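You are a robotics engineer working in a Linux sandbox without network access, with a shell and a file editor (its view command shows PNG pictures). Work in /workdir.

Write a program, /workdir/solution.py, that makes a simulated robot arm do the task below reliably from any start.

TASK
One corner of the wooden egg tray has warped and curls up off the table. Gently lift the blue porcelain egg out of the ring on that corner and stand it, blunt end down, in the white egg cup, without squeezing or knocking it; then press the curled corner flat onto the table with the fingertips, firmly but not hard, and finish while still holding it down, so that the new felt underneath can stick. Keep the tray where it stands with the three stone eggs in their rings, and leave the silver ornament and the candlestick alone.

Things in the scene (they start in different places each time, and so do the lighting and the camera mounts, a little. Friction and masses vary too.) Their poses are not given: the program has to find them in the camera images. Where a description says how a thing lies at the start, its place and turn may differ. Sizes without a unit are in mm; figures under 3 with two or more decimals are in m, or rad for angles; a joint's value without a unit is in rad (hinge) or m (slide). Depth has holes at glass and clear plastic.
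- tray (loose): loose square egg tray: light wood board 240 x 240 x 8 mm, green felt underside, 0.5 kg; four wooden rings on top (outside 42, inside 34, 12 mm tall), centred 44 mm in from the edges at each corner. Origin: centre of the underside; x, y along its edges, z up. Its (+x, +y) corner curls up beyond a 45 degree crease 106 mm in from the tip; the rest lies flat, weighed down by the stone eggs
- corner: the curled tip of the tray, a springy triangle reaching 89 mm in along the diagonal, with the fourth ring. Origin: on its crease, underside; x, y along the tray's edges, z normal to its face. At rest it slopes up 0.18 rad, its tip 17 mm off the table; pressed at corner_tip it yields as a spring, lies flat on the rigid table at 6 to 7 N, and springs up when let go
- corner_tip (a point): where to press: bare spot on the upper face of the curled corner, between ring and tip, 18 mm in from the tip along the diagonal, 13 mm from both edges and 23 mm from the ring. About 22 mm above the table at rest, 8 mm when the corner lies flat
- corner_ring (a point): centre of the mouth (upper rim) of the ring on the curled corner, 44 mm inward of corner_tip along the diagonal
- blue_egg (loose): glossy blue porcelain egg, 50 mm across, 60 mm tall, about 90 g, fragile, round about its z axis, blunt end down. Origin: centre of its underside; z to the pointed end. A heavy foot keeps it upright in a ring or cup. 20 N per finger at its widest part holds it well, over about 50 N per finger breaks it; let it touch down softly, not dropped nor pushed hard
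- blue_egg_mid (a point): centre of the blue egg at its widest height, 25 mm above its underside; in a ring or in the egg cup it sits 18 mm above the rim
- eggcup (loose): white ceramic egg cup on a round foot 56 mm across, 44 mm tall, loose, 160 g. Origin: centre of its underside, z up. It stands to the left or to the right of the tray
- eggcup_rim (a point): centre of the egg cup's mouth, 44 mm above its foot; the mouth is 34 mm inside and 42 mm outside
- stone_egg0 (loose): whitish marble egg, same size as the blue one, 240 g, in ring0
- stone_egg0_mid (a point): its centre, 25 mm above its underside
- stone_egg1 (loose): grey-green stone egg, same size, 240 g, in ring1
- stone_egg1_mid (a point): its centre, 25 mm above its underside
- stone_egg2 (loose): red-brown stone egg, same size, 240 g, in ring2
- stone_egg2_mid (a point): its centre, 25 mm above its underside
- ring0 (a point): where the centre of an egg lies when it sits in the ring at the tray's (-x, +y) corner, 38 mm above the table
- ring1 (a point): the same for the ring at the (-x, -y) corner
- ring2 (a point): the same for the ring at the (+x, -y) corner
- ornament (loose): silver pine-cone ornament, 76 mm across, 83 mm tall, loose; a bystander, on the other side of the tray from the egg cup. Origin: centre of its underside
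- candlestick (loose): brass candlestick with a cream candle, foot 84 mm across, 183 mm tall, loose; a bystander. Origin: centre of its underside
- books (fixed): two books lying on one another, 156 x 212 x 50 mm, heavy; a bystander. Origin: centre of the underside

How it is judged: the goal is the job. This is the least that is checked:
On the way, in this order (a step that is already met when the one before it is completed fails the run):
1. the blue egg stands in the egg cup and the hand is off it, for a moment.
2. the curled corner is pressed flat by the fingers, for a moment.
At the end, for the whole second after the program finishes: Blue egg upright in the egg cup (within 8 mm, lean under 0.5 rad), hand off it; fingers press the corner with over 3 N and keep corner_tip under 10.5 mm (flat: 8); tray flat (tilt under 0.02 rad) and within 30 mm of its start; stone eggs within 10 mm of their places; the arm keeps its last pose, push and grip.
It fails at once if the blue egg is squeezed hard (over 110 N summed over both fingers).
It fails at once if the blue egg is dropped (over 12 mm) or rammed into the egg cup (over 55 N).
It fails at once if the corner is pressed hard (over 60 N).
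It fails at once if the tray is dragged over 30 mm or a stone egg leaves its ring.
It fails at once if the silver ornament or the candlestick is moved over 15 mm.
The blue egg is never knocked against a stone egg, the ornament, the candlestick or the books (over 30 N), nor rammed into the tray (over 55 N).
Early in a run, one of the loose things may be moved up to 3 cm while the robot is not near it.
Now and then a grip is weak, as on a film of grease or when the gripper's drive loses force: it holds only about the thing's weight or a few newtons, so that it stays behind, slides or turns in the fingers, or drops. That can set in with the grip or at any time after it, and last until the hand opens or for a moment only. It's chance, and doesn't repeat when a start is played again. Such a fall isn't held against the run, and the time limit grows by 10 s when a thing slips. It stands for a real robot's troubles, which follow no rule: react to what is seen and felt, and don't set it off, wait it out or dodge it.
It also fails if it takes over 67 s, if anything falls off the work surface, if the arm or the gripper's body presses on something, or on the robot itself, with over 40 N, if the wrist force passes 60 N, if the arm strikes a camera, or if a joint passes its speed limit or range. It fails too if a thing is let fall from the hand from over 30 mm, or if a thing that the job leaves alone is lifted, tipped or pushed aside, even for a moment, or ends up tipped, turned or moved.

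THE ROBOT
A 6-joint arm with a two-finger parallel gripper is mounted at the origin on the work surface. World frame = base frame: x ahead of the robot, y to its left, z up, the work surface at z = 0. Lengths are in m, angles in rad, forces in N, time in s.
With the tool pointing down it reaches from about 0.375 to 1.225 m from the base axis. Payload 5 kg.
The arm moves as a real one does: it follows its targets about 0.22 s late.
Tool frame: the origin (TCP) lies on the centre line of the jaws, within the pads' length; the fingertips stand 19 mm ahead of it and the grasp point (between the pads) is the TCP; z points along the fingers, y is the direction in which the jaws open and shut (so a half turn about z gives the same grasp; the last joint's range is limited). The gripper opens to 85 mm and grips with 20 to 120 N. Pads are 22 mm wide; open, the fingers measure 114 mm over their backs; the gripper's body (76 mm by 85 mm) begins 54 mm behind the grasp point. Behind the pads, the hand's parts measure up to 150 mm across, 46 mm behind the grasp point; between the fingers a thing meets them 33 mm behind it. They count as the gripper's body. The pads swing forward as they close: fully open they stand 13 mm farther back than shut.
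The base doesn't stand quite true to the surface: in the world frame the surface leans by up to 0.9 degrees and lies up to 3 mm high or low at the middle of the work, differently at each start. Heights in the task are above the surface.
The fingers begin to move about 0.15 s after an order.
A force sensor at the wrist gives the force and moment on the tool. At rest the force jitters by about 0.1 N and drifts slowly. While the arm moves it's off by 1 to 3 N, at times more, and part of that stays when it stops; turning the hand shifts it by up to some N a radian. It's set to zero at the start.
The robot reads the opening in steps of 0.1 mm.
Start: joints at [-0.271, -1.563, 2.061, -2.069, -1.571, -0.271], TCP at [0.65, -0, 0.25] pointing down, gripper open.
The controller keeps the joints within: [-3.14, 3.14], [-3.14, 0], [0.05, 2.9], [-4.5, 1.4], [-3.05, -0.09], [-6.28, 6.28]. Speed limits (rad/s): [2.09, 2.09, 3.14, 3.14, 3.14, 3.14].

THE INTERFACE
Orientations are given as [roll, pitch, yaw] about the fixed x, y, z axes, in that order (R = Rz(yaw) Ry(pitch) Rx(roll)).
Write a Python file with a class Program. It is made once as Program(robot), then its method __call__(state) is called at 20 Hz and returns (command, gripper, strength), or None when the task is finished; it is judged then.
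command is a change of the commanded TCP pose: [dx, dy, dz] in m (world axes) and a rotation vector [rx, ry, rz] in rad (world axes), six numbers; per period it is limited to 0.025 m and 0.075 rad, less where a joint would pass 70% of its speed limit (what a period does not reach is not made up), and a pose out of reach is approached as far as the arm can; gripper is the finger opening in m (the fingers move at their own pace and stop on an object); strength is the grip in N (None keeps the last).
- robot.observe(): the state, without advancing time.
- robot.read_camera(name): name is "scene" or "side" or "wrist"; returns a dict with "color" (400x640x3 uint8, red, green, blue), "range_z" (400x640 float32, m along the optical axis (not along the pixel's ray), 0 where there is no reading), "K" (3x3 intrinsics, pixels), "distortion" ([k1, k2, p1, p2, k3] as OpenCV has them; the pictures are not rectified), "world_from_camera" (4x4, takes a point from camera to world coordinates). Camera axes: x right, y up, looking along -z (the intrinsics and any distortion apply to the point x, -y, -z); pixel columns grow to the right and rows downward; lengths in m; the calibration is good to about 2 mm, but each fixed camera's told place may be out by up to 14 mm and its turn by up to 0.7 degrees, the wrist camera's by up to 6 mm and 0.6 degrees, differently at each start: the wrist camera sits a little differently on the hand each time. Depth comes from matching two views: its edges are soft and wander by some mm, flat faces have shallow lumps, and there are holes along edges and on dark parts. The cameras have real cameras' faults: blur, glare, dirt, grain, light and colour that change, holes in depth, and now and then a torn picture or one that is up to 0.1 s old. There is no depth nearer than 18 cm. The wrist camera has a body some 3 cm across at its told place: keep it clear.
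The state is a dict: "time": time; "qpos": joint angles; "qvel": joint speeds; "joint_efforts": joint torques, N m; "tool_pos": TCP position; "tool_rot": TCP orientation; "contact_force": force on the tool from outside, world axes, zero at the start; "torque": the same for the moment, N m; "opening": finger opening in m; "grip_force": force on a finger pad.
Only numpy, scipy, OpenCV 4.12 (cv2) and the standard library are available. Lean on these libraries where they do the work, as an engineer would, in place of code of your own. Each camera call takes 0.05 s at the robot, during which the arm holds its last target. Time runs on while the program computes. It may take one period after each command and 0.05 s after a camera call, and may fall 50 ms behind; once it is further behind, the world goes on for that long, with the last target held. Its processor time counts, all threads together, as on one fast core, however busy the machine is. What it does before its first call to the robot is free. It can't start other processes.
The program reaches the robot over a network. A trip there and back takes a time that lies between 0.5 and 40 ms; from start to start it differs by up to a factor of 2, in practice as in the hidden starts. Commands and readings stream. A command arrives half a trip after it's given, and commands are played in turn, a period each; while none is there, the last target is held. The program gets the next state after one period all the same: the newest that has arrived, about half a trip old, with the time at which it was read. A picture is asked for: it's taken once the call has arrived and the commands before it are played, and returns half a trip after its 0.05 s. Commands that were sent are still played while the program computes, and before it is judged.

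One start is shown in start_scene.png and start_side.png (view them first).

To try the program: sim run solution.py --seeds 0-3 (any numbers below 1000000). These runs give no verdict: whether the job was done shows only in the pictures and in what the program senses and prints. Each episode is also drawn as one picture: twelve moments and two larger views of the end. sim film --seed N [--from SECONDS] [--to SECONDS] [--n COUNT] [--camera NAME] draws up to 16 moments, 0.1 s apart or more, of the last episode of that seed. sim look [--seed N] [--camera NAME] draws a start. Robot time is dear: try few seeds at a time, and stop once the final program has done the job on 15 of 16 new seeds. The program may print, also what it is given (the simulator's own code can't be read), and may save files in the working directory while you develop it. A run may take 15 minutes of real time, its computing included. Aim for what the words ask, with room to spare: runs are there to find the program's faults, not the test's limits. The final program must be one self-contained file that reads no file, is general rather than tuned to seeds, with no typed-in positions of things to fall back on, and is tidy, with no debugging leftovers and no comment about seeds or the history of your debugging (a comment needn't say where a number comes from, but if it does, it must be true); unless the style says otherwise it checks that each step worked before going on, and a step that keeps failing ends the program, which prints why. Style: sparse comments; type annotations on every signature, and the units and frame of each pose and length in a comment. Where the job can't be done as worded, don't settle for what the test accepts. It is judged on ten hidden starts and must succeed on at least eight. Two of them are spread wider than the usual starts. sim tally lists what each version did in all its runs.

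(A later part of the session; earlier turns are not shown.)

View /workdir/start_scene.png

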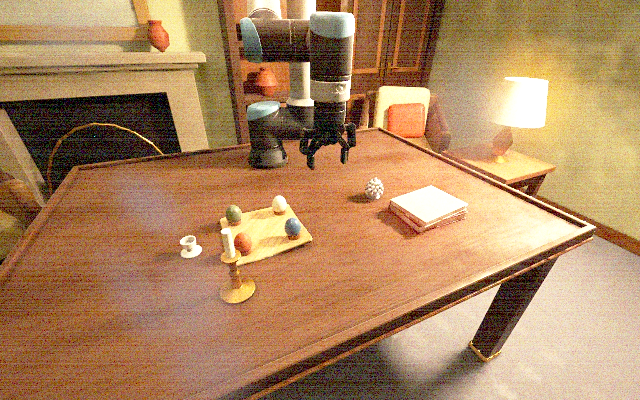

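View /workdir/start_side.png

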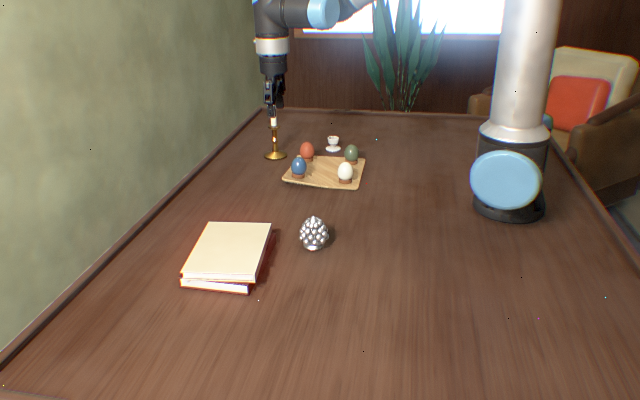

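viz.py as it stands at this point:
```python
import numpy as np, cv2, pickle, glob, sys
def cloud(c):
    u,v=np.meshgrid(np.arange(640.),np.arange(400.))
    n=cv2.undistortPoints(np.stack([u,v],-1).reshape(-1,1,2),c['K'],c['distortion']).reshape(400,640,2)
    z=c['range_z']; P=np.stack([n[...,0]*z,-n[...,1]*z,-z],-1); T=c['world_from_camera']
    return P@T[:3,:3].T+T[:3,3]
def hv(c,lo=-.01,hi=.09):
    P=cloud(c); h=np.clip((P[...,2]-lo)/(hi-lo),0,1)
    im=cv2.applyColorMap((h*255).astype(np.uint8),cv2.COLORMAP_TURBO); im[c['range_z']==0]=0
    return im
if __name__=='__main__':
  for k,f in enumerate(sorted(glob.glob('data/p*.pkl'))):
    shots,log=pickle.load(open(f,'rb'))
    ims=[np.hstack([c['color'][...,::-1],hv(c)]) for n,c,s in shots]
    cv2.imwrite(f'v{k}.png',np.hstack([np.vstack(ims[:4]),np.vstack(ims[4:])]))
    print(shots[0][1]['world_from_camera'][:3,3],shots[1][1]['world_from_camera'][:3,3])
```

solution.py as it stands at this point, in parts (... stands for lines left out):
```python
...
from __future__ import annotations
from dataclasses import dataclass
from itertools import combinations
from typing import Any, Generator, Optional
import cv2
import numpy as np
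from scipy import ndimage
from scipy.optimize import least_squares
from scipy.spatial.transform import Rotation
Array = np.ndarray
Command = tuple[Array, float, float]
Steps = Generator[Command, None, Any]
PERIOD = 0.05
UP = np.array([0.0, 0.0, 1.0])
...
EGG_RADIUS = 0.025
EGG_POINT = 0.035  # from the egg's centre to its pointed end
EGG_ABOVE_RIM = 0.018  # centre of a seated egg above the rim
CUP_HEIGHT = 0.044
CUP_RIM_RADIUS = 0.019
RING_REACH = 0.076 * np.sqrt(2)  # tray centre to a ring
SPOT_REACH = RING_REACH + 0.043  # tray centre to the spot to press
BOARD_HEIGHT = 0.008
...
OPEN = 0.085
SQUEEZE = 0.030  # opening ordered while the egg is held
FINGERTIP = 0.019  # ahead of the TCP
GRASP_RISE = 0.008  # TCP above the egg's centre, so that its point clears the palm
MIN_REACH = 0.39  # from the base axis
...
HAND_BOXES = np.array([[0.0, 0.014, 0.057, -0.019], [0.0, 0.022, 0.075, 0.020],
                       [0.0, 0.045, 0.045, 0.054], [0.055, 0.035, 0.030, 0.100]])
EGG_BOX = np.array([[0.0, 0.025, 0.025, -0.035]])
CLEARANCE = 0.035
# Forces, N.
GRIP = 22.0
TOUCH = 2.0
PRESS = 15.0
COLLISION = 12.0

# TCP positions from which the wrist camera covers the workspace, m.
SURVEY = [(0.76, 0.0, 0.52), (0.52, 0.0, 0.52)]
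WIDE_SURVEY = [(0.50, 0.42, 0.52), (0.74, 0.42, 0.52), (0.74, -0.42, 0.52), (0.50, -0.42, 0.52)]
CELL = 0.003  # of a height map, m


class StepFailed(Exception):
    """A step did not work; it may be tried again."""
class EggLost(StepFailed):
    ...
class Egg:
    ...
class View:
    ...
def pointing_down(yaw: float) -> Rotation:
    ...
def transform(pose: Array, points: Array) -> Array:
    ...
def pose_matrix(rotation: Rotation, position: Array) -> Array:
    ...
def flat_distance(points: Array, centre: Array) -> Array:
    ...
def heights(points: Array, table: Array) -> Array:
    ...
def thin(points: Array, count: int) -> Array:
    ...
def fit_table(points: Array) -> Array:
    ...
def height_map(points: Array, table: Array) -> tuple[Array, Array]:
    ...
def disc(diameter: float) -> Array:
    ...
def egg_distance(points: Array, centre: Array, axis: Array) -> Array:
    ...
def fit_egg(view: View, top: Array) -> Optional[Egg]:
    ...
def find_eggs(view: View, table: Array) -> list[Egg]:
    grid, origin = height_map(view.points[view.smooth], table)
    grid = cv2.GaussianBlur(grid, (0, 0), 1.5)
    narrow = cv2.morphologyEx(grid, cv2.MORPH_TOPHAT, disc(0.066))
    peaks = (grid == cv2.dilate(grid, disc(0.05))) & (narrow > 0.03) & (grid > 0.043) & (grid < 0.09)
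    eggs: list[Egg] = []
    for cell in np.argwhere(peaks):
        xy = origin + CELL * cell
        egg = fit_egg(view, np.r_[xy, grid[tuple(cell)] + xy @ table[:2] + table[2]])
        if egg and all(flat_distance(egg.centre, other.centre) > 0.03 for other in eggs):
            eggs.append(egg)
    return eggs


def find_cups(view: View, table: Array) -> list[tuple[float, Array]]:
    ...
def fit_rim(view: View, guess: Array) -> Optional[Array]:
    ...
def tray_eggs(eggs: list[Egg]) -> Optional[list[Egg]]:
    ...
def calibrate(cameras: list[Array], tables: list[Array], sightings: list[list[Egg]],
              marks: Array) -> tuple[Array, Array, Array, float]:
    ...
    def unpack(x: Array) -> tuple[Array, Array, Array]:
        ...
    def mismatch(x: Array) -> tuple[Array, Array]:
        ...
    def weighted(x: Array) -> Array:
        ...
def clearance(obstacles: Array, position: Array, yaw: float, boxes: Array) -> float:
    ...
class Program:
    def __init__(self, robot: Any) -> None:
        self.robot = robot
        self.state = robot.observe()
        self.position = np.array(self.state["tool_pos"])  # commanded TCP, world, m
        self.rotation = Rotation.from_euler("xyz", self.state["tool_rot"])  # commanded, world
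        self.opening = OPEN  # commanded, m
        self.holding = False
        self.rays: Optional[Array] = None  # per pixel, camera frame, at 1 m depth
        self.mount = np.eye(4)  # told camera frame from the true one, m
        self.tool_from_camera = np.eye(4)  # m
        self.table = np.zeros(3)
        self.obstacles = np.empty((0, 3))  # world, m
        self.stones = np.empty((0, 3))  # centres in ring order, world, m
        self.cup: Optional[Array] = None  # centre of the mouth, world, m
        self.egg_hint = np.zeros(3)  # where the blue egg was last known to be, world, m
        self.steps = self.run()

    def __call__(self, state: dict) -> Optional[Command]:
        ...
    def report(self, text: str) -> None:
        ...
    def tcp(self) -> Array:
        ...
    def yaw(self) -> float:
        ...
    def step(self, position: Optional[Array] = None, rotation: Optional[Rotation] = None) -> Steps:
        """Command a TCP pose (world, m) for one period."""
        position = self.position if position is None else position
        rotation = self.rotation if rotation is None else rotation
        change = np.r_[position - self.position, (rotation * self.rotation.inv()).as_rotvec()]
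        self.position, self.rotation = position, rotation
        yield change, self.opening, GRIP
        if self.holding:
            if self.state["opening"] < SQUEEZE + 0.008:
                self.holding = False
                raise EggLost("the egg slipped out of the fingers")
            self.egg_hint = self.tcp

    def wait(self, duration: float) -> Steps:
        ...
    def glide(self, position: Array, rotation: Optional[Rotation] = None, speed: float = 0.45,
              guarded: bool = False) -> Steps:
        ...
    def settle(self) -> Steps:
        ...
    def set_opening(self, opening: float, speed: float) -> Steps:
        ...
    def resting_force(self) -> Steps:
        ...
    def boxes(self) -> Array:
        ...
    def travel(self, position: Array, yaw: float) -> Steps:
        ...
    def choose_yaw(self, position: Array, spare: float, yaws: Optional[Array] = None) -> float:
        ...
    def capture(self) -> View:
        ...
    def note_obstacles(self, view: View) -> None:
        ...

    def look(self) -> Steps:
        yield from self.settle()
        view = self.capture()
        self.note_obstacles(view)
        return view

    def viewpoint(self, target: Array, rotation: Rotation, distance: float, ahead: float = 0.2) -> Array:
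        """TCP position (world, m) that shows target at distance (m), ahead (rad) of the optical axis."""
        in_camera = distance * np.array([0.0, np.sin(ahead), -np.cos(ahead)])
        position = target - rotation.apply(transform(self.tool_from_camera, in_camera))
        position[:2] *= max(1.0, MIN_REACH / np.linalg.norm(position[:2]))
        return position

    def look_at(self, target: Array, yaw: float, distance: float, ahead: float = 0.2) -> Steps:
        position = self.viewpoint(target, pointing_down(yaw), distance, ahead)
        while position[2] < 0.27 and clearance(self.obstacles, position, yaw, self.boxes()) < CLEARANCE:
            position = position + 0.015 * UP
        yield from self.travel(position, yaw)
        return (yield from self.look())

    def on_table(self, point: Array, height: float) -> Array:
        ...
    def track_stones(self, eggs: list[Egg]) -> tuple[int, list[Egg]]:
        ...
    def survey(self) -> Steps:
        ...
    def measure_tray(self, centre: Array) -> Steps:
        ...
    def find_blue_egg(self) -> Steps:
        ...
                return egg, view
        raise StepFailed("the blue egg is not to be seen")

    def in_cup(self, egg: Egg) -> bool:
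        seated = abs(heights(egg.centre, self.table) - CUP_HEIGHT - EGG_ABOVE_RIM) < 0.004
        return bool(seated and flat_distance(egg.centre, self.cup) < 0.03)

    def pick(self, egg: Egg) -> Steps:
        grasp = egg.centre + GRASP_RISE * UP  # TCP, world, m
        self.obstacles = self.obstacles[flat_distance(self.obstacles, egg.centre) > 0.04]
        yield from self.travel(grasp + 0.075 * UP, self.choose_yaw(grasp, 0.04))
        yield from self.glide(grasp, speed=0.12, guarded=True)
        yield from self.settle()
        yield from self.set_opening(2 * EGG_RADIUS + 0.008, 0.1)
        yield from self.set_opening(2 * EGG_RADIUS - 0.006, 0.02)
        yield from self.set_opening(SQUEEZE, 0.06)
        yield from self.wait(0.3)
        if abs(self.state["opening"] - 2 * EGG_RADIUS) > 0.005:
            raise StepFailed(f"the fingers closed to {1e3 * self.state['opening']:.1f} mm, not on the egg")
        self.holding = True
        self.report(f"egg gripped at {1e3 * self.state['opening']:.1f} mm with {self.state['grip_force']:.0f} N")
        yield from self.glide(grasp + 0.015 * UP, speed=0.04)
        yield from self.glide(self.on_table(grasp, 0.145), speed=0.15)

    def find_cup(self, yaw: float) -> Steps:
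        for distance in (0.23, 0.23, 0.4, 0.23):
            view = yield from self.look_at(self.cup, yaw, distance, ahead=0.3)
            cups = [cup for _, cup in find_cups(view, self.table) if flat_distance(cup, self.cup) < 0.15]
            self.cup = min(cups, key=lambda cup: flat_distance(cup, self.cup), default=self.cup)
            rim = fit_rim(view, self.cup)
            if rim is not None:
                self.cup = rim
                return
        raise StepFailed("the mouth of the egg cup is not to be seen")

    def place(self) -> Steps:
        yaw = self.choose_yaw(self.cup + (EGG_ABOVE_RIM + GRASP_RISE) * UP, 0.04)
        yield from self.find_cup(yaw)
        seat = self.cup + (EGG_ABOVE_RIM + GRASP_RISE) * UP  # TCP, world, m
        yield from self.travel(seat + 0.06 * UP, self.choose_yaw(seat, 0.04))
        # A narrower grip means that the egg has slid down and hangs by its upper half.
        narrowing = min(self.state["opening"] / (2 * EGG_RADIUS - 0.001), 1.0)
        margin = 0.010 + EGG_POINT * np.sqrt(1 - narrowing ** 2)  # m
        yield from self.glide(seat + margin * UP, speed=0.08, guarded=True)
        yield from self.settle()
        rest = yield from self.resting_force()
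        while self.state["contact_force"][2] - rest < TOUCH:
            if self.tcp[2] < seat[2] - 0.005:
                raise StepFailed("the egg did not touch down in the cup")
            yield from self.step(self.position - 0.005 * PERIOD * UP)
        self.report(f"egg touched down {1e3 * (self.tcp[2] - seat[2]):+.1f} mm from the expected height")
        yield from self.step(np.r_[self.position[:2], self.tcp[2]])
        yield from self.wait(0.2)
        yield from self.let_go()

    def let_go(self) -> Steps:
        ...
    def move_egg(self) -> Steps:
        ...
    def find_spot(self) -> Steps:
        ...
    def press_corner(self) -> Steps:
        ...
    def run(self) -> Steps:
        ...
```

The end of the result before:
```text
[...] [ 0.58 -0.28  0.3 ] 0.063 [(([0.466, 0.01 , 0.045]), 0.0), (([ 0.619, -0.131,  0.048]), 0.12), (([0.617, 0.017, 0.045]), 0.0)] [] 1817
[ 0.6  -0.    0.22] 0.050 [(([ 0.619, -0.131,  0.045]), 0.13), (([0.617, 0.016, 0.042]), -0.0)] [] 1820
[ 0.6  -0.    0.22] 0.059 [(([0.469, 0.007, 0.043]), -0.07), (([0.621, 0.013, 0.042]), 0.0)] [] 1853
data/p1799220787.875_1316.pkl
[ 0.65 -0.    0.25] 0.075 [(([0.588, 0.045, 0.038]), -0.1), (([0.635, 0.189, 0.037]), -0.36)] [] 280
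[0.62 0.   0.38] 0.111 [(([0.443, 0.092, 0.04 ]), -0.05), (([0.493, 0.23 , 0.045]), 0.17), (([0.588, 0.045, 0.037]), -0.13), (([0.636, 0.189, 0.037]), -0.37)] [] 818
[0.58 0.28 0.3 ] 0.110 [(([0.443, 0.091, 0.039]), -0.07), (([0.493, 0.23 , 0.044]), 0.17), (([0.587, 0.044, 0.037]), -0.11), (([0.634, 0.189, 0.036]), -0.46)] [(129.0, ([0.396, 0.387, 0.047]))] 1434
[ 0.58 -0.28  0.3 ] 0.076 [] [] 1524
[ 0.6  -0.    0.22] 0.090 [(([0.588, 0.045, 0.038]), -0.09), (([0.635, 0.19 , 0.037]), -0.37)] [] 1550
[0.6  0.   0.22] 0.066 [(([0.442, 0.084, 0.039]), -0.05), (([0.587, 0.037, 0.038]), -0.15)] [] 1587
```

```bash
cd /workdir; sed -i 's/(0.52, 0.0, 0.52)\]/(0.48, 0.0, 0.52)]/; s/\[(0.76, 0.0, 0.52)/[(0.74, 0.0, 0.52)/' solution.py; cat solution.py devtail.py > dev.py; sim run dev.py --seeds 0-2
```

```text
seed 0: ran (67.41 s, 1.01 s of it while the program computed)
  peaks (forces smoothed over 0.04 s; joint_speed as a share of its limit): {'wrist_N': 3.77, 'joint_speed': 0.45}
  printed:
      3.1 s: tray near [ 0.544 -0.061], cup near [0.456 0.417]
      8.0 s: blue egg at [ 0.622 -0.131  0.045]; the views agree to 0.3 mm
     14.0 s: egg gripped at 48.6 mm with 23 N
     26.2 s: egg touched down +0.2 mm from the expected height
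     39.2 s: the blue egg is not to be seen
     49.9 s: the blue egg is not to be seen
     60.6 s: the blue egg is not to be seen
    data/r1799221176.72_5569.pkl mount [-2.3  2.3 -0.6] [ 0.11 -0.41 -0.03] table [0.  9.  3.6]
seed 1: ran (67.33 s, 0.32 s of it while the program computed)
  peaks (forces smoothed over 0.04 s; joint_speed as a share of its limit): {'wrist_N': 2.32, 'joint_speed': 0.51}
  printed:
      3.2 s: tray near [0.539 0.141], cup near [0.375 0.399]
      8.0 s: blue egg at [0.496 0.225 0.043]; the views agree to 0.2 mm
     13.6 s: egg gripped at 48.6 mm with 23 N
     24.2 s: egg touched down -0.1 mm from the expected height
     35.0 s: the blue egg is not to be seen
     45.6 s: the blue egg is not to be seen
     56.0 s: the blue egg is not to be seen
    data/r1799221182.23_5568.pkl mount [ 4.2  2.6 -0.8] [ 0.16 -0.14  0.12] table [-12.1  -0.5   5.5]
seed 2: ran (66.37 s, 0.38 s of it while the program computed)
  peaks (forces smoothed over 0.04 s; joint_speed as a share of its limit): {'wrist_N': 5.14, 'joint_speed': 0.51}
  printed:
      3.2 s: tray near [ 0.566 -0.026], cup near [ 0.35 -0.43]
      8.1 s: blue egg at [0.595 0.076 0.044]; the views agree to 0.4 mm
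     13.3 s: egg gripped at 49.6 mm with 3 N
     14.7 s: the egg slipped out of the fingers
     21.2 s: egg gripped at 48.6 mm with 22 N
     33.4 s: egg touched down +1.7 mm from the expected height
     43.9 s: the blue egg is not to be seen
     54.1 s: the blue egg is not to be seen
     64.3 s: the blue egg is not to be seen
     65.1 s: giving up: the blue egg could not be stood in the cup
    data/r1799221185.56_5567.pkl mount [0.5 3.2 3.6] [0.   0.28 0.48] table [ 3.  11.5 -2.3]
seed 0 drawn, picture: /workdir/pics/film_7_0.png
seed 1 drawn, picture: /workdir/pics/film_7_1.png
seed 2 drawn, picture: /workdir/pics/film_7_2.png
3 run
```

```bash
cd /workdir; cat > sh.py <<'E'
from viz import *
f=sorted(glob.glob('data/r*'))[int(sys.argv[1])] if len(sys.argv[1])<4 else sys.argv[1]
shots,log,msgs,*_=pickle.load(open(f,'rb'))
idx=[int(a) for a in sys.argv[2:]] or range(len(shots))
ims=[]
for i in idx:
    n,c,s=shots[i]; im=np.hstack([c['color'][...,::-1],hv(c,hi=.11)]); cv2.putText(im,'%d t=%.1f'%(i,s['time']),(5,25),0,.8,(0,255,255),2); ims.append(im)
if len(ims)%2: ims.append(ims[0]*0)
im=np.vstack([np.hstack(ims[i:i+2]) for i in range(0,len(ims),2)])
cv2.imwrite('m.png',cv2.resize(im,None,fx=.7,fy=.7,interpolation=cv2.INTER_AREA))
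E
cat > lg.py <<'E'
import sys,glob,pickle,numpy as np
np.set_printoptions(precision=1,suppress=True,linewidth=160)
f=sorted(glob.glob('data/r*'))[int(sys.argv[1])] if len(sys.argv[1])<4 else sys.argv[1]
shots,log,msgs,*_=pickle.load(open(f,'rb'))
for x in [x for x in log if float(sys.argv[2])<x['time']<float(sys.argv[3])][::int(sys.argv[4])]:
    print('%.2f'%x['time'],x['tool_pos']*1e3,'cz %.1f'%(x['cmd'][2]*1e3),x['contact_force'],'op %.1f/%.1f g %.1f'%(x['opening']*1e3,x['op']*1e3,x['grip_force']))
E
python3 sh.py 0 0 1 2 3 4 5 6 7 8 9; python3 lg.py 0 11.5 28 3; python3 lg.py 2 12 15 2
```

View /workdir/m.png

```text
11.53 [ 621.6 -130.6  107.6] cz 83.3 [ 4.1 -3.4 -0.1] op 85.0/85.0 g 0.0
11.68 [ 621.7 -130.6   94.1] cz 69.7 [ 4.3 -3.9  1.3] op 85.0/85.0 g 0.0
11.83 [ 621.7 -130.6   80.1] cz 59.1 [ 3.6 -3.4 -0.1] op 85.0/85.0 g 0.0
11.98 [ 621.6 -130.6   67.6] cz 53.5 [ 4.9 -3.   0.1] op 85.0/85.0 g 0.0
12.13 [ 621.5 -130.6   58.6] cz 53.1 [ 4.5 -3.  -0.7] op 85.0/85.0 g 0.0
12.28 [ 621.5 -130.6   54.5] cz 53.1 [ 4.3 -2.6 -0.3] op 85.0/85.0 g 0.0
12.43 [ 621.5 -130.6   53.4] cz 53.1 [ 4.  -2.5  0.2] op 85.0/80.5 g 0.0
12.58 [ 621.6 -130.6   53.2] cz 53.1 [ 4.4 -2.7  0.1] op 85.0/67.0 g 0.0
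12.73 [ 621.5 -130.6   53.1] cz 53.1 [ 4.1 -2.7  0. ] op 71.9/57.0 g 0.0
12.88 [ 621.5 -130.6   53.1] cz 53.1 [ 4.3 -2.6  0.3] op 58.3/54.0 g 0.0
13.03 [ 621.6 -130.6   53.1] cz 53.1 [ 4.3 -2.7  0.2] op 55.0/51.0 g 0.0
13.18 [ 621.5 -130.6   53.1] cz 53.1 [ 4.3 -2.6  0.1] op 52.0/48.0 g 0.0
13.33 [ 621.6 -130.6   53.2] cz 53.1 [ 4.5 -2.7  0.9] op 49.2/45.0 g 9.1
13.48 [ 621.6 -130.6   53.2] cz 53.1 [ 4.6 -2.5  1.2] op 48.6/38.4 g 22.6
13.63 [ 621.7 -130.6   53.2] cz 53.1 [ 4.7 -2.6  1.4] op 48.6/30.0 g 22.6
13.78 [ 621.7 -130.6   53.2] cz 53.1 [ 4.7 -2.4  1.3] op 48.6/30.0 g 22.6
13.93 [ 621.7 -130.6   53.2] cz 53.1 [ 4.8 -2.4  1.5] op 48.6/30.0 g 22.6
14.08 [ 621.7 -130.6   53.2] cz 54.2 [ 4.7 -2.6  1.3] op 48.6/30.0 g 22.6
14.23 [ 621.6 -130.6   53.5] cz 57.0 [ 4.5 -2.4 -0. ] op 48.6/30.0 g 22.7
14.38 [ 621.5 -130.5   55.1] cz 60.6 [ 4.4 -3.2 -1. ] op 48.6/30.0 g 22.9
14.53 [ 621.5 -130.5   58. ] cz 64.2 [ 4.7 -2.6 -0.6] op 48.6/30.0 g 22.9
14.68 [ 621.5 -130.5   61.5] cz 67.0 [ 4.3 -2.7 -0.9] op 48.6/30.0 g 22.9
14.83 [ 621.5 -130.6   64.7] cz 68.1 [ 3.8 -2.7 -1.2] op 48.6/30.0 g 22.9
14.98 [ 621.5 -130.5   67. ] cz 72.5 [ 4.  -2.7 -1.1] op 48.6/30.0 g 22.9
15.13 [ 621.4 -130.5   69.3] cz 83.8 [ 3.5 -2.5 -1.3] op 48.6/30.0 g 22.9
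15.28 [ 621.4 -130.5   76.2] cz 99.3 [ 4.4 -2.4 -1.5] op 48.6/30.0 g 22.9
15.43 [ 621.5 -130.6   88.3] cz 116.2 [ 4.7 -2.9 -1.3] op 48.6/30.0 g 22.9
15.58 [ 621.6 -130.6  103.7] cz 131.7 [ 4.3 -4.1 -0.9] op 48.6/30.0 g 22.9
15.73 [ 621.6 -130.6  119.7] cz 143.1 [ 5.7 -2.4 -0.3] op 48.6/30.0 g 22.9
15.88 [ 621.7 -130.6  133.7] cz 147.4 [ 5.3 -2.6 -0.9] op 48.6/30.0 g 22.9
16.03 [ 621.7 -130.6  143. ] cz 153.4 [ 4.9 -3.  -0.3] op 48.6/30.0 g 22.9
16.18 [ 621.5 -130.5  148.4] cz 161.6 [ 4.2 -3.1 -0.9] op 48.6/30.0 g 22.9
16.33 [ 621.5 -130.6  155.7] cz 162.4 [ 4.7 -2.9 -0.7] op 48.6/30.0 g 22.9
16.48 [ 621.5 -130.2  160.6] cz 162.4 [ 4.8 -3.1 -1. ] op 48.6/30.0 g 22.9
16.63 [ 620.8 -127.   162. ] cz 162.4 [ 4.7 -3.1 -0.9] op 48.6/30.0 g 22.9
16.78 [ 619.1 -119.2  162.3] cz 162.4 [ 4.1 -3.1 -0.6] op 48.6/30.0 g 22.9
16.93 [ 616.5 -106.8  162.4] cz 162.4 [ 5.7 -4.4 -1.2] op 48.6/30.0 g 22.9
17.08 [613.  -89.9 162.4] cz 162.4 [ 5.1 -4.6  0.7] op 48.6/30.0 g 22.9
17.23 [608.7 -69.1 162.4] cz 162.4 [ 5.5 -4.6 -1.1] op 48.6/30.0 g 22.9
17.38 [603.7 -44.8 162.4] cz 162.4 [ 4.7 -4.8 -2.1] op 48.6/30.0 g 22.9
17.53 [597.9 -17.3 162.4] cz 162.4 [ 5.9 -2.9 -3.6] op 48.6/30.0 g 22.9
17.68 [591.7  12.7 162.4] cz 162.4 [ 3.3 -3.5 -0.7] op 48.6/30.0 g 22.9
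17.83 [585.   44.9 162.4] cz 162.4 [ 5.9 -4.4 -0.3] op 48.6/30.0 g 22.9
17.98 [577.9  78.7 162.4] cz 162.4 [ 2.9 -3.8 -0.8] op 48.6/30.0 g 22.9
18.13 [570.5 113.9 162.4] cz 162.4 [ 3.2 -6.3 -1.3] op 48.6/30.0 g 22.9
18.28 [562.9 149.8 162.4] cz 162.4 [ 6.4 -6.7 -0.8] op 48.6/30.0 g 22.9
18.43 [555.3 186.  162.4] cz 162.4 [ 4.  -6.2 -0.2] op 48.6/30.0 g 22.9
18.58 [547.6 222.2 162.4] cz 162.4 [ 4.4 -6.1 -0.2] op 48.6/30.0 g 22.9
18.73 [540.1 257.7 162.4] cz 162.4 [ 5.4 -7.7  0.3] op 48.6/30.0 g 22.9
18.88 [532.7 292.3 162.5] cz 162.4 [ 5.7 -6.4 -0.5] op 48.6/30.0 g 22.9
19.03 [525.7 325.4 162.5] cz 162.4 [ 4.1 -8.2 -0.6] op 48.6/30.0 g 22.9
19.18 [519.  356.6 162.5] cz 162.4 [ 3.5 -9.3  0.6] op 48.6/30.0 g 22.9
19.33 [512.9 385.4 162.5] cz 162.4 [  4.  -10.1  -2.8] op 48.6/30.0 g 22.9
19.48 [507.3 411.4 162.5] cz 162.4 [ 3.7 -9.9 -1.3] op 48.6/30.0 g 22.9
19.63 [502.4 434.1 162.4] cz 162.4 [ 3.8 -8.5 -0.8] op 48.6/30.0 g 22.9
19.78 [498.3 453.1 162.4] cz 162.4 [ 4.5 -9.8 -1.2] op 48.6/30.0 g 22.9
19.93 [495.1 467.9 162.4] cz 162.4 [  4.1 -10.3  -0.8] op 48.6/30.0 g 22.9
20.08 [492.9 478.  162.4] cz 161.8 [  4.2 -10.1  -1.8] op 48.6/30.0 g 22.9
20.23 [491.8 483.2 162.2] cz 158.3 [  3.8 -10.4  -0.9] op 48.6/30.0 g 22.9
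20.38 [491.4 484.7 160.2] cz 158.3 [  4.4 -10.4  -0.9] op 48.6/30.0 g 22.9
20.53 [491.3 485.  158.8] cz 158.3 [  4.5 -10.4  -0.9] op 48.6/30.0 g 22.9
20.73 [491.3 485.1 158.3] cz 156.8 [  4.3 -10.1  -1. ] op 48.6/30.0 g 22.9
20.88 [490.7 482.6 157.7] cz 152.8 [  4.7 -10.1  -0.8] op 48.6/30.0 g 22.9
21.03 [487.7 472.1 155.4] cz 147.7 [ 3.4 -9.9 -0.8] op 48.6/30.0 g 22.9
21.18 [482.7 454.  151.3] cz 142.6 [  4.2 -11.1  -0.4] op 48.6/30.0 g 22.9
21.33 [476.6 432.2 146.4] cz 138.7 [  4.5 -11.2  -0.8] op 48.6/30.0 g 22.9
21.48 [470.7 411.8 141.8] cz 137.1 [  2.1 -12.6  -0.9] op 48.6/30.0 g 22.9
21.63 [466.6 398.  138.6] cz 134.8 [  2.5 -12.3  -1. ] op 48.6/30.0 g 22.9
21.78 [465.1 392.8 136.6] cz 128.8 [  2.7 -11.5  -0.5] op 48.6/30.0 g 22.9
21.93 [464.8 391.5 132.8] cz 120.6 [  2.5 -12.    0.7] op 48.6/30.0 g 22.9
22.08 [464.7 391.2 126.3] cz 111.3 [  2.7 -12.6  -0. ] op 48.6/30.0 g 22.9
22.23 [464.6 391.1 118. ] cz 102.6 [  1.7 -12.5   0. ] op 48.6/30.0 g 22.9
22.38 [464.6 391.1 109.2] cz 95.7 [  2.2 -11.5  -1. ] op 48.6/30.0 g 22.9
22.53 [464.6 391.1 101.1] cz 92.0 [  2.3 -11.9  -0.8] op 48.6/30.0 g 22.9
22.68 [464.6 391.   95.3] cz 91.8 [  2.1 -12.5  -0.8] op 48.6/30.0 g 22.9
22.83 [464.5 391.   92.6] cz 91.8 [  2.7 -11.7  -0.8] op 48.6/30.0 g 22.9
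22.98 [464.6 391.   91.9] cz 91.8 [  2.2 -12.1  -0.9] op 48.6/30.0 g 22.9
23.13 [464.5 391.1  91.7] cz 91.5 [  2.5 -12.1  -0.6] op 48.6/30.0 g 22.9
23.28 [464.6 391.1  91.7] cz 90.8 [  2.2 -12.3  -0.6] op 48.6/30.0 g 22.9
23.43 [464.6 391.1  91.2] cz 90.0 [  2.4 -12.   -0.5] op 48.6/30.0 g 22.9
23.58 [464.6 391.1  90.5] cz 89.3 [  2.7 -11.9  -0.8] op 48.6/30.0 g 22.9
23.73 [464.6 391.1  89.8] cz 88.5 [  2.1 -12.3  -0.6] op 48.6/30.0 g 22.9
23.88 [464.6 391.1  89. ] cz 87.8 [  2.4 -12.1  -0.9] op 48.6/30.0 g 22.9
24.03 [464.6 391.1  88.3] cz 87.0 [  2.  -12.3  -1. ] op 48.6/30.0 g 22.9
24.18 [464.6 391.1  87.5] cz 86.3 [  2.2 -12.1  -0.8] op 48.6/30.0 g 22.9
24.33 [464.6 391.1  86.8] cz 85.5 [  2.3 -12.4  -0.5] op 48.6/30.0 g 22.9
24.48 [464.6 391.   86. ] cz 84.8 [  2.3 -12.2  -1. ] op 48.6/30.0 g 22.9
24.63 [464.6 391.1  85.3] cz 84.0 [  2.2 -11.9  -0.9] op 48.6/30.0 g 22.9
24.78 [464.5 391.1  84.5] cz 83.3 [  1.8 -12.1  -0.7] op 48.6/30.0 g 22.9
24.93 [464.5 391.1  83.8] cz 82.5 [  2.1 -11.8  -0.7] op 48.6/30.0 g 22.9
25.08 [464.6 391.1  83. ] cz 81.8 [  2.2 -12.   -1.1] op 48.6/30.0 g 22.9
25.23 [464.6 391.   82.3] cz 81.0 [  2.6 -12.6  -0.6] op 48.6/30.0 g 22.9
25.38 [464.6 391.   81.5] cz 80.3 [  2.1 -12.1  -1. ] op 48.6/30.0 g 22.9
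25.53 [464.5 391.1  80.8] cz 79.5 [  2.2 -12.2  -0.6] op 48.6/30.0 g 22.9
25.68 [464.6 391.1  80. ] cz 78.8 [  1.9 -12.   -0.8] op 48.6/30.0 g 22.9
25.83 [464.6 391.1  79.3] cz 78.0 [  2.4 -12.4  -0.4] op 48.6/30.0 g 22.9
25.98 [464.6 391.1  78.5] cz 77.3 [  2.2 -12.   -0.4] op 48.6/30.0 g 22.9
26.13 [464.6 391.1  77.8] cz 76.5 [  2.4 -12.5  -0.3] op 48.6/30.0 g 22.9
26.28 [464.7 391.1  77.2] cz 77.3 [  1.8 -13.5   3.3] op 48.6/30.0 g 23.2
26.43 [464.8 391.1  77.1] cz 77.3 [  2.4 -13.4   1.9] op 48.6/30.0 g 23.1
26.58 [464.7 391.1  77.3] cz 77.3 [  2.3 -12.9   0.6] op 48.6/53.0 g 23.0
26.73 [464.6 391.1  77.3] cz 77.3 [  2.3 -12.3   0.1] op 51.5/61.8 g 0.0
26.88 [464.6 391.1  77.3] cz 77.3 [  2.2 -12.2   0.1] op 56.0/79.2 g 0.0
27.03 [464.6 391.1  77.4] cz 77.3 [  2.2 -12.5   0.6] op 72.6/85.0 g 0.0
27.18 [464.6 391.1  77.3] cz 77.3 [  2.3 -12.3   0.1] op 85.0/85.0 g 0.0
27.33 [464.6 391.1  77.4] cz 80.0 [  2.2 -12.2   0.1] op 85.0/85.0 g 0.0
27.48 [464.6 391.1  78.1] cz 91.9 [  2.1 -12.    0.1] op 85.0/85.0 g 0.0
27.63 [464.5 391.   84.2] cz 109.2 [  1.9 -11.8   0.4] op 85.0/85.0 g 0.0
27.78 [464.6 391.1  97.1] cz 127.2 [  2.1 -10.9   0.2] op 85.0/85.0 g 0.0
27.93 [464.7 391.2 113.8] cz 141.4 [  1.6 -13.6  -0.5] op 85.0/85.0 g 0.0
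12.04 [594.8  75.1  52.1] cz 52.1 [-0.3  1.5 -0. ] op 71.9/57.0 g 0.0
12.14 [594.8  75.1  52.1] cz 52.1 [-0.1  1.8  0. ] op 62.9/55.0 g 0.0
12.24 [594.9  75.1  52.1] cz 52.1 [-0.   1.7  0.1] op 57.0/53.0 g 0.0
12.34 [594.8  75.1  52.1] cz 52.1 [-0.1  1.7 -0. ] op 55.0/51.0 g 0.0
12.44 [594.8  75.1  52.1] cz 52.1 [-0.   1.7 -0. ] op 53.0/49.0 g 0.0
12.54 [594.8  75.1  52.1] cz 52.1 [-1.1  2.2  0.7] op 51.1/47.0 g 0.5
12.64 [594.8  75.1  52.1] cz 52.1 [-1.6  2.2  1.9] op 49.2/45.0 g 9.1
12.74 [594.8  75.2  52.1] cz 52.1 [-1.7  2.8  2.2] op 48.6/41.2 g 22.4
12.84 [594.8  75.1  52.2] cz 52.1 [-1.3  2.7  2. ] op 48.6/35.6 g 22.4
12.94 [594.8  75.2  52.1] cz 52.1 [-1.3  1.9  0.8] op 49.4/30.0 g 5.4
13.04 [594.8  75.1  52.1] cz 52.1 [-1.   2.   0.5] op 49.6/30.0 g 2.8
13.14 [594.8  75.1  52.1] cz 52.1 [-1.   1.9  0.4] op 49.6/30.0 g 2.8
13.24 [594.7  75.1  52.1] cz 52.1 [-1.3  1.9  0.2] op 49.6/30.0 g 2.8
13.34 [594.8  75.1  52.1] cz 52.6 [-1.   1.8  0.5] op 49.6/30.0 g 2.8
13.44 [594.8  75.1  52.1] cz 54.0 [-0.9  1.9  0.1] op 49.6/30.0 g 2.8
13.54 [594.7  75.1  52.4] cz 56.0 [-1.   2.  -0.2] op 49.6/30.0 g 2.8
13.64 [594.7  75.1  53.4] cz 58.4 [-0.5  1.8 -0.2] op 49.6/30.0 g 2.8
13.74 [594.7  75.1  55. ] cz 60.8 [-0.8  1.4 -0.9] op 49.6/30.0 g 2.8
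13.84 [594.7  75.1  57. ] cz 63.2 [-0.7  1.6 -0.4] op 49.6/30.0 g 2.7
13.94 [594.8  75.1  59.3] cz 65.2 [-0.5  2.3 -0. ] op 49.4/30.0 g 2.9
14.04 [594.7  75.1  61.6] cz 66.6 [-1.2  2.1  0.5] op 49.0/30.0 g 2.9
14.14 [594.8  75.1  63.7] cz 67.1 [-1.   2.5  1.4] op 48.2/30.0 g 2.9
14.24 [594.8  75.1  65.4] cz 69.1 [-1.7  2.4  1.3] op 47.2/30.0 g 3.0
14.34 [594.8  75.2  66.5] cz 74.5 [-1.5  2.7  0.9] op 46.5/30.0 g 3.0
14.44 [594.7  75.2  68.4] cz 82.6 [-1.7  2.2  2.1] op 45.1/30.0 g 3.0
14.54 [594.7  75.1  72.3] cz 92.5 [-2.1  1.7  1. ] op 41.6/30.0 g 2.9
14.64 [594.8  75.1  78.7] cz 103.4 [-1.7  3.2  1.8] op 38.8/30.0 g 2.9
14.74 [594.9  75.1  87.2] cz 103.4 [-0.5  1.8  0.9] op 30.3/37.7 g 0.2
14.84 [595.   75.1  95.8] cz 103.4 [-0.4  1.8  0.2] op 30.0/40.5 g 0.0
14.94 [595.1  75.1 100.5] cz 103.4 [-0.8  1.1  0.2] op 37.5/43.3 g 0.0
```

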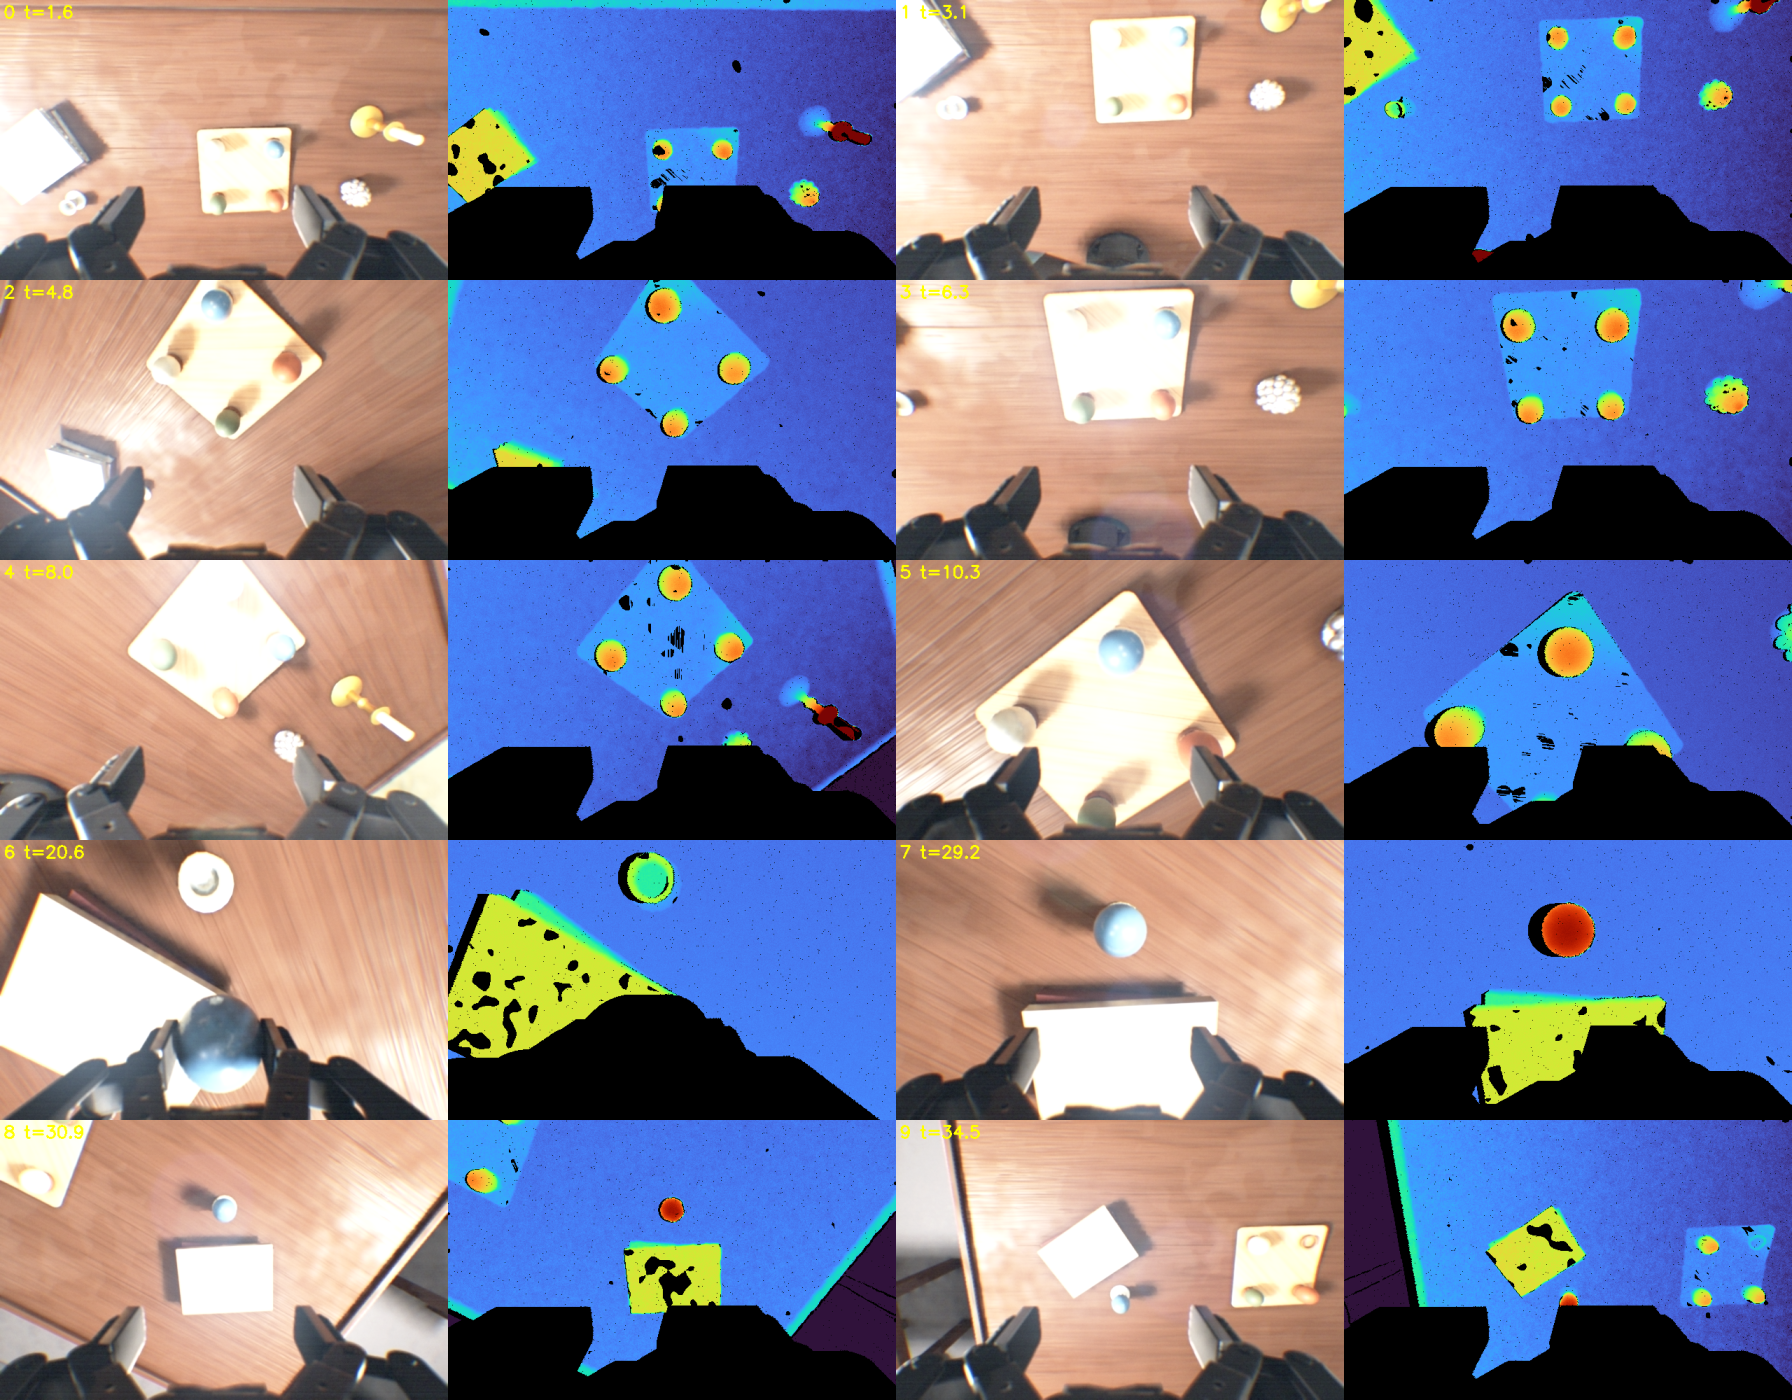

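```bash
cd /workdir; python3 - <<'E'
s=open('solution.py').read()
def rep(a,b):
    global s
    assert s.count(a)==1,a
    s=s.replace(a,b)
rep("(grid < 0.09)","(grid < 0.11)")
rep("ahead=0.3)","ahead=0.24)")
rep("ahead: float = 0.2) -> Array","ahead: float = 0.18) -> Array")
rep("ahead: float = 0.2) -> Steps","ahead: float = 0.18) -> Steps")
rep('''        yield from self.set_opening(2 * EGG_RADIUS + 0.008, 0.1)
        yield from self.set_opening(2 * EGG_RADIUS - 0.006, 0.02)
        yield from self.set_opening(SQUEEZE, 0.06)
        yield from self.wait(0.3)
        if abs(self.state["opening"] - 2 * EGG_RADIUS) > 0.005:
            raise StepFailed(f"the fingers closed to {1e3 * self.state['opening']:.1f} mm, not on the egg")
        self.holding = True
        self.report(f"egg gripped at {1e3 * self.state['opening']:.1f} mm with {self.state['grip_force']:.0f} N")
''','''        yield from self.grip()
''')
rep('''    def pick(self''','''    def grip(self) -> Steps:
        for _ in range(3):
            yield from self.set_opening(2 * EGG_RADIUS + 0.008, 0.1)
            yield from self.set_opening(2 * EGG_RADIUS - 0.006, 0.02)
            yield from self.set_opening(SQUEEZE, 0.1)
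            yield from self.wait(0.2)
            width, force = self.state["opening"], self.state["grip_force"]
            if abs(width - 2 * EGG_RADIUS) > 0.006:
                raise StepFailed(f"the fingers closed to {1e3 * width:.1f} mm, not on the egg")
            if force > GRIP / 2:
                self.holding, self.grip_width = True, width
                self.report(f"egg gripped at {1e3 * width:.1f} mm with {force:.0f} N")
                return
            self.report(f"the grip is only {force:.0f} N, gripping again")
            yield from self.release()
        raise StepFailed("the grip stays weak")

    def release(self) -> Steps:
        self.holding = False
        self.opening = min(self.state["opening"], OPEN)
        if self.state["grip_force"] > 1.0:
            yield from self.set_opening(self.opening + 0.007, 0.03)
        yield from self.set_opening(OPEN, 0.12)
        yield from self.wait(0.25)

    def pick(self''')
rep('''        self.holding = False
        self.opening = min(self.state["opening"], OPEN)
        yield from self.set_opening(max(self.opening, 2 * EGG_RADIUS + 0.006), 0.03)
        yield from self.set_opening(OPEN, 0.12)
        yield from self.wait(0.3)
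''','''        yield from self.release()
''')
rep("        self.holding = False\n        self.rays","        self.holding = False\n        self.grip_width = 2 * EGG_RADIUS  # opening when the egg was gripped, m\n        self.rays")
rep("/ (2 * EGG_RADIUS - 0.001), 1.0)","/ (self.grip_width - 0.0002), 1.0)")
rep("self.position - 0.005 * PERIOD * UP","self.position - 0.006 * PERIOD * UP")
open('solution.py','w').write(s)
E
rm data/r*; cat solution.py devtail.py > dev.py; sim run dev.py --seeds 2-5
```

```text
seed 2: ran (42.07 s, 0.35 s of it while the program computed)
  peaks (forces smoothed over 0.04 s; joint_speed as a share of its limit): {'wrist_N': 23.55, 'joint_speed': 0.37}
  printed:
      3.2 s: tray near [ 0.566 -0.026], cup near [ 0.348 -0.433]
      8.1 s: blue egg at [0.595 0.076 0.044]; the views agree to 0.3 mm
     13.1 s: the grip is only 5 N, gripping again
     15.2 s: egg gripped at 48.6 mm with 22 N
     26.1 s: egg touched down +1.4 mm from the expected height
     28.9 s: egg stands in the cup, 0.4 mm from where its mouth was seen
     40.8 s: corner held with 15.6 N, fingertips 7.2 mm up
    data/r1799221291.49_11003.pkl mount [0.1 3.2 3.6] [0.02 0.21 0.54] table [ 3.2 10.9 -2.4]
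seed 3: ran (35.78 s, 0.37 s of it while the program computed)
  peaks (forces smoothed over 0.04 s; joint_speed as a share of its limit): {'wrist_N': 23.54, 'joint_speed': 0.31}
  printed:
      3.2 s: tray near [0.534 0.043], cup near [ 0.516 -0.251]
      8.1 s: blue egg at [0.624 0.091 0.042]; the views agree to 0.4 mm
     13.0 s: egg gripped at 48.6 mm with 23 N
     21.8 s: egg touched down +0.5 mm from the expected height
     24.7 s: egg stands in the cup, 0.1 mm from where its mouth was seen
     34.5 s: corner held with 15.5 N, fingertips 7.8 mm up
    data/r1799221277.84_11002.pkl mount [-0.1 -0.2 -2.8] [ 0.17 -0.21  0.1 ] table [ 15.1   5.  -10.9]
seed 4: ran (67.35 s, 0.53 s of it while the program computed)
  peaks (forces smoothed over 0.04 s; joint_speed as a share of its limit): {'wrist_N': 23.59, 'joint_speed': 0.41}
  printed:
      3.1 s: tray near [ 0.59  -0.013], cup near [0.584 0.402]
      8.0 s: blue egg at [ 0.578 -0.114  0.046]; the views agree to 0.2 mm
     13.5 s: egg gripped at 48.6 mm with 23 N
     23.4 s: egg touched down +0.6 mm from the expected height
     26.3 s: egg stands in the cup, 0.4 mm from where its mouth was seen
     42.5 s: the force on the corner does not settle
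     58.5 s: the force on the corner does not settle
    data/r1799221335.53_11005.pkl mount [ 0.2 -3.4  4. ] [ 0.18 -0.09 -0.04] table [-8.5 -2.8  8.1]
seed 5: ran (67.33 s, 0.25 s of it while the program computed)
  peaks (forces smoothed over 0.04 s; joint_speed as a share of its limit): {'wrist_N': 22.14, 'joint_speed': 0.43}
  printed:
      3.1 s: tray near [ 0.607 -0.056], cup near [0.524 0.299]
      7.9 s: blue egg at [ 0.571 -0.15   0.039]; the views agree to 0.3 mm
     13.1 s: egg gripped at 48.6 mm with 23 N
     23.2 s: egg touched down -1.3 mm from the expected height
     26.1 s: egg stands in the cup, 0.4 mm from where its mouth was seen
     42.3 s: the force on the corner does not settle
     58.2 s: the force on the corner does not settle
    data/r1799221327.16_11011.pkl mount [-0.5 -4.  -0.7] [-0.02  0.07  0.39] table [ 0.1 13.7 -2. ]
seed 2 drawn, picture: /workdir/pics/film_11_2.png
seed 3 drawn, picture: /workdir/pics/film_11_3.png
seed 4 drawn, picture: /workdir/pics/film_11_4.png
seed 5 drawn, picture: /workdir/pics/film_11_5.png
4 run
```

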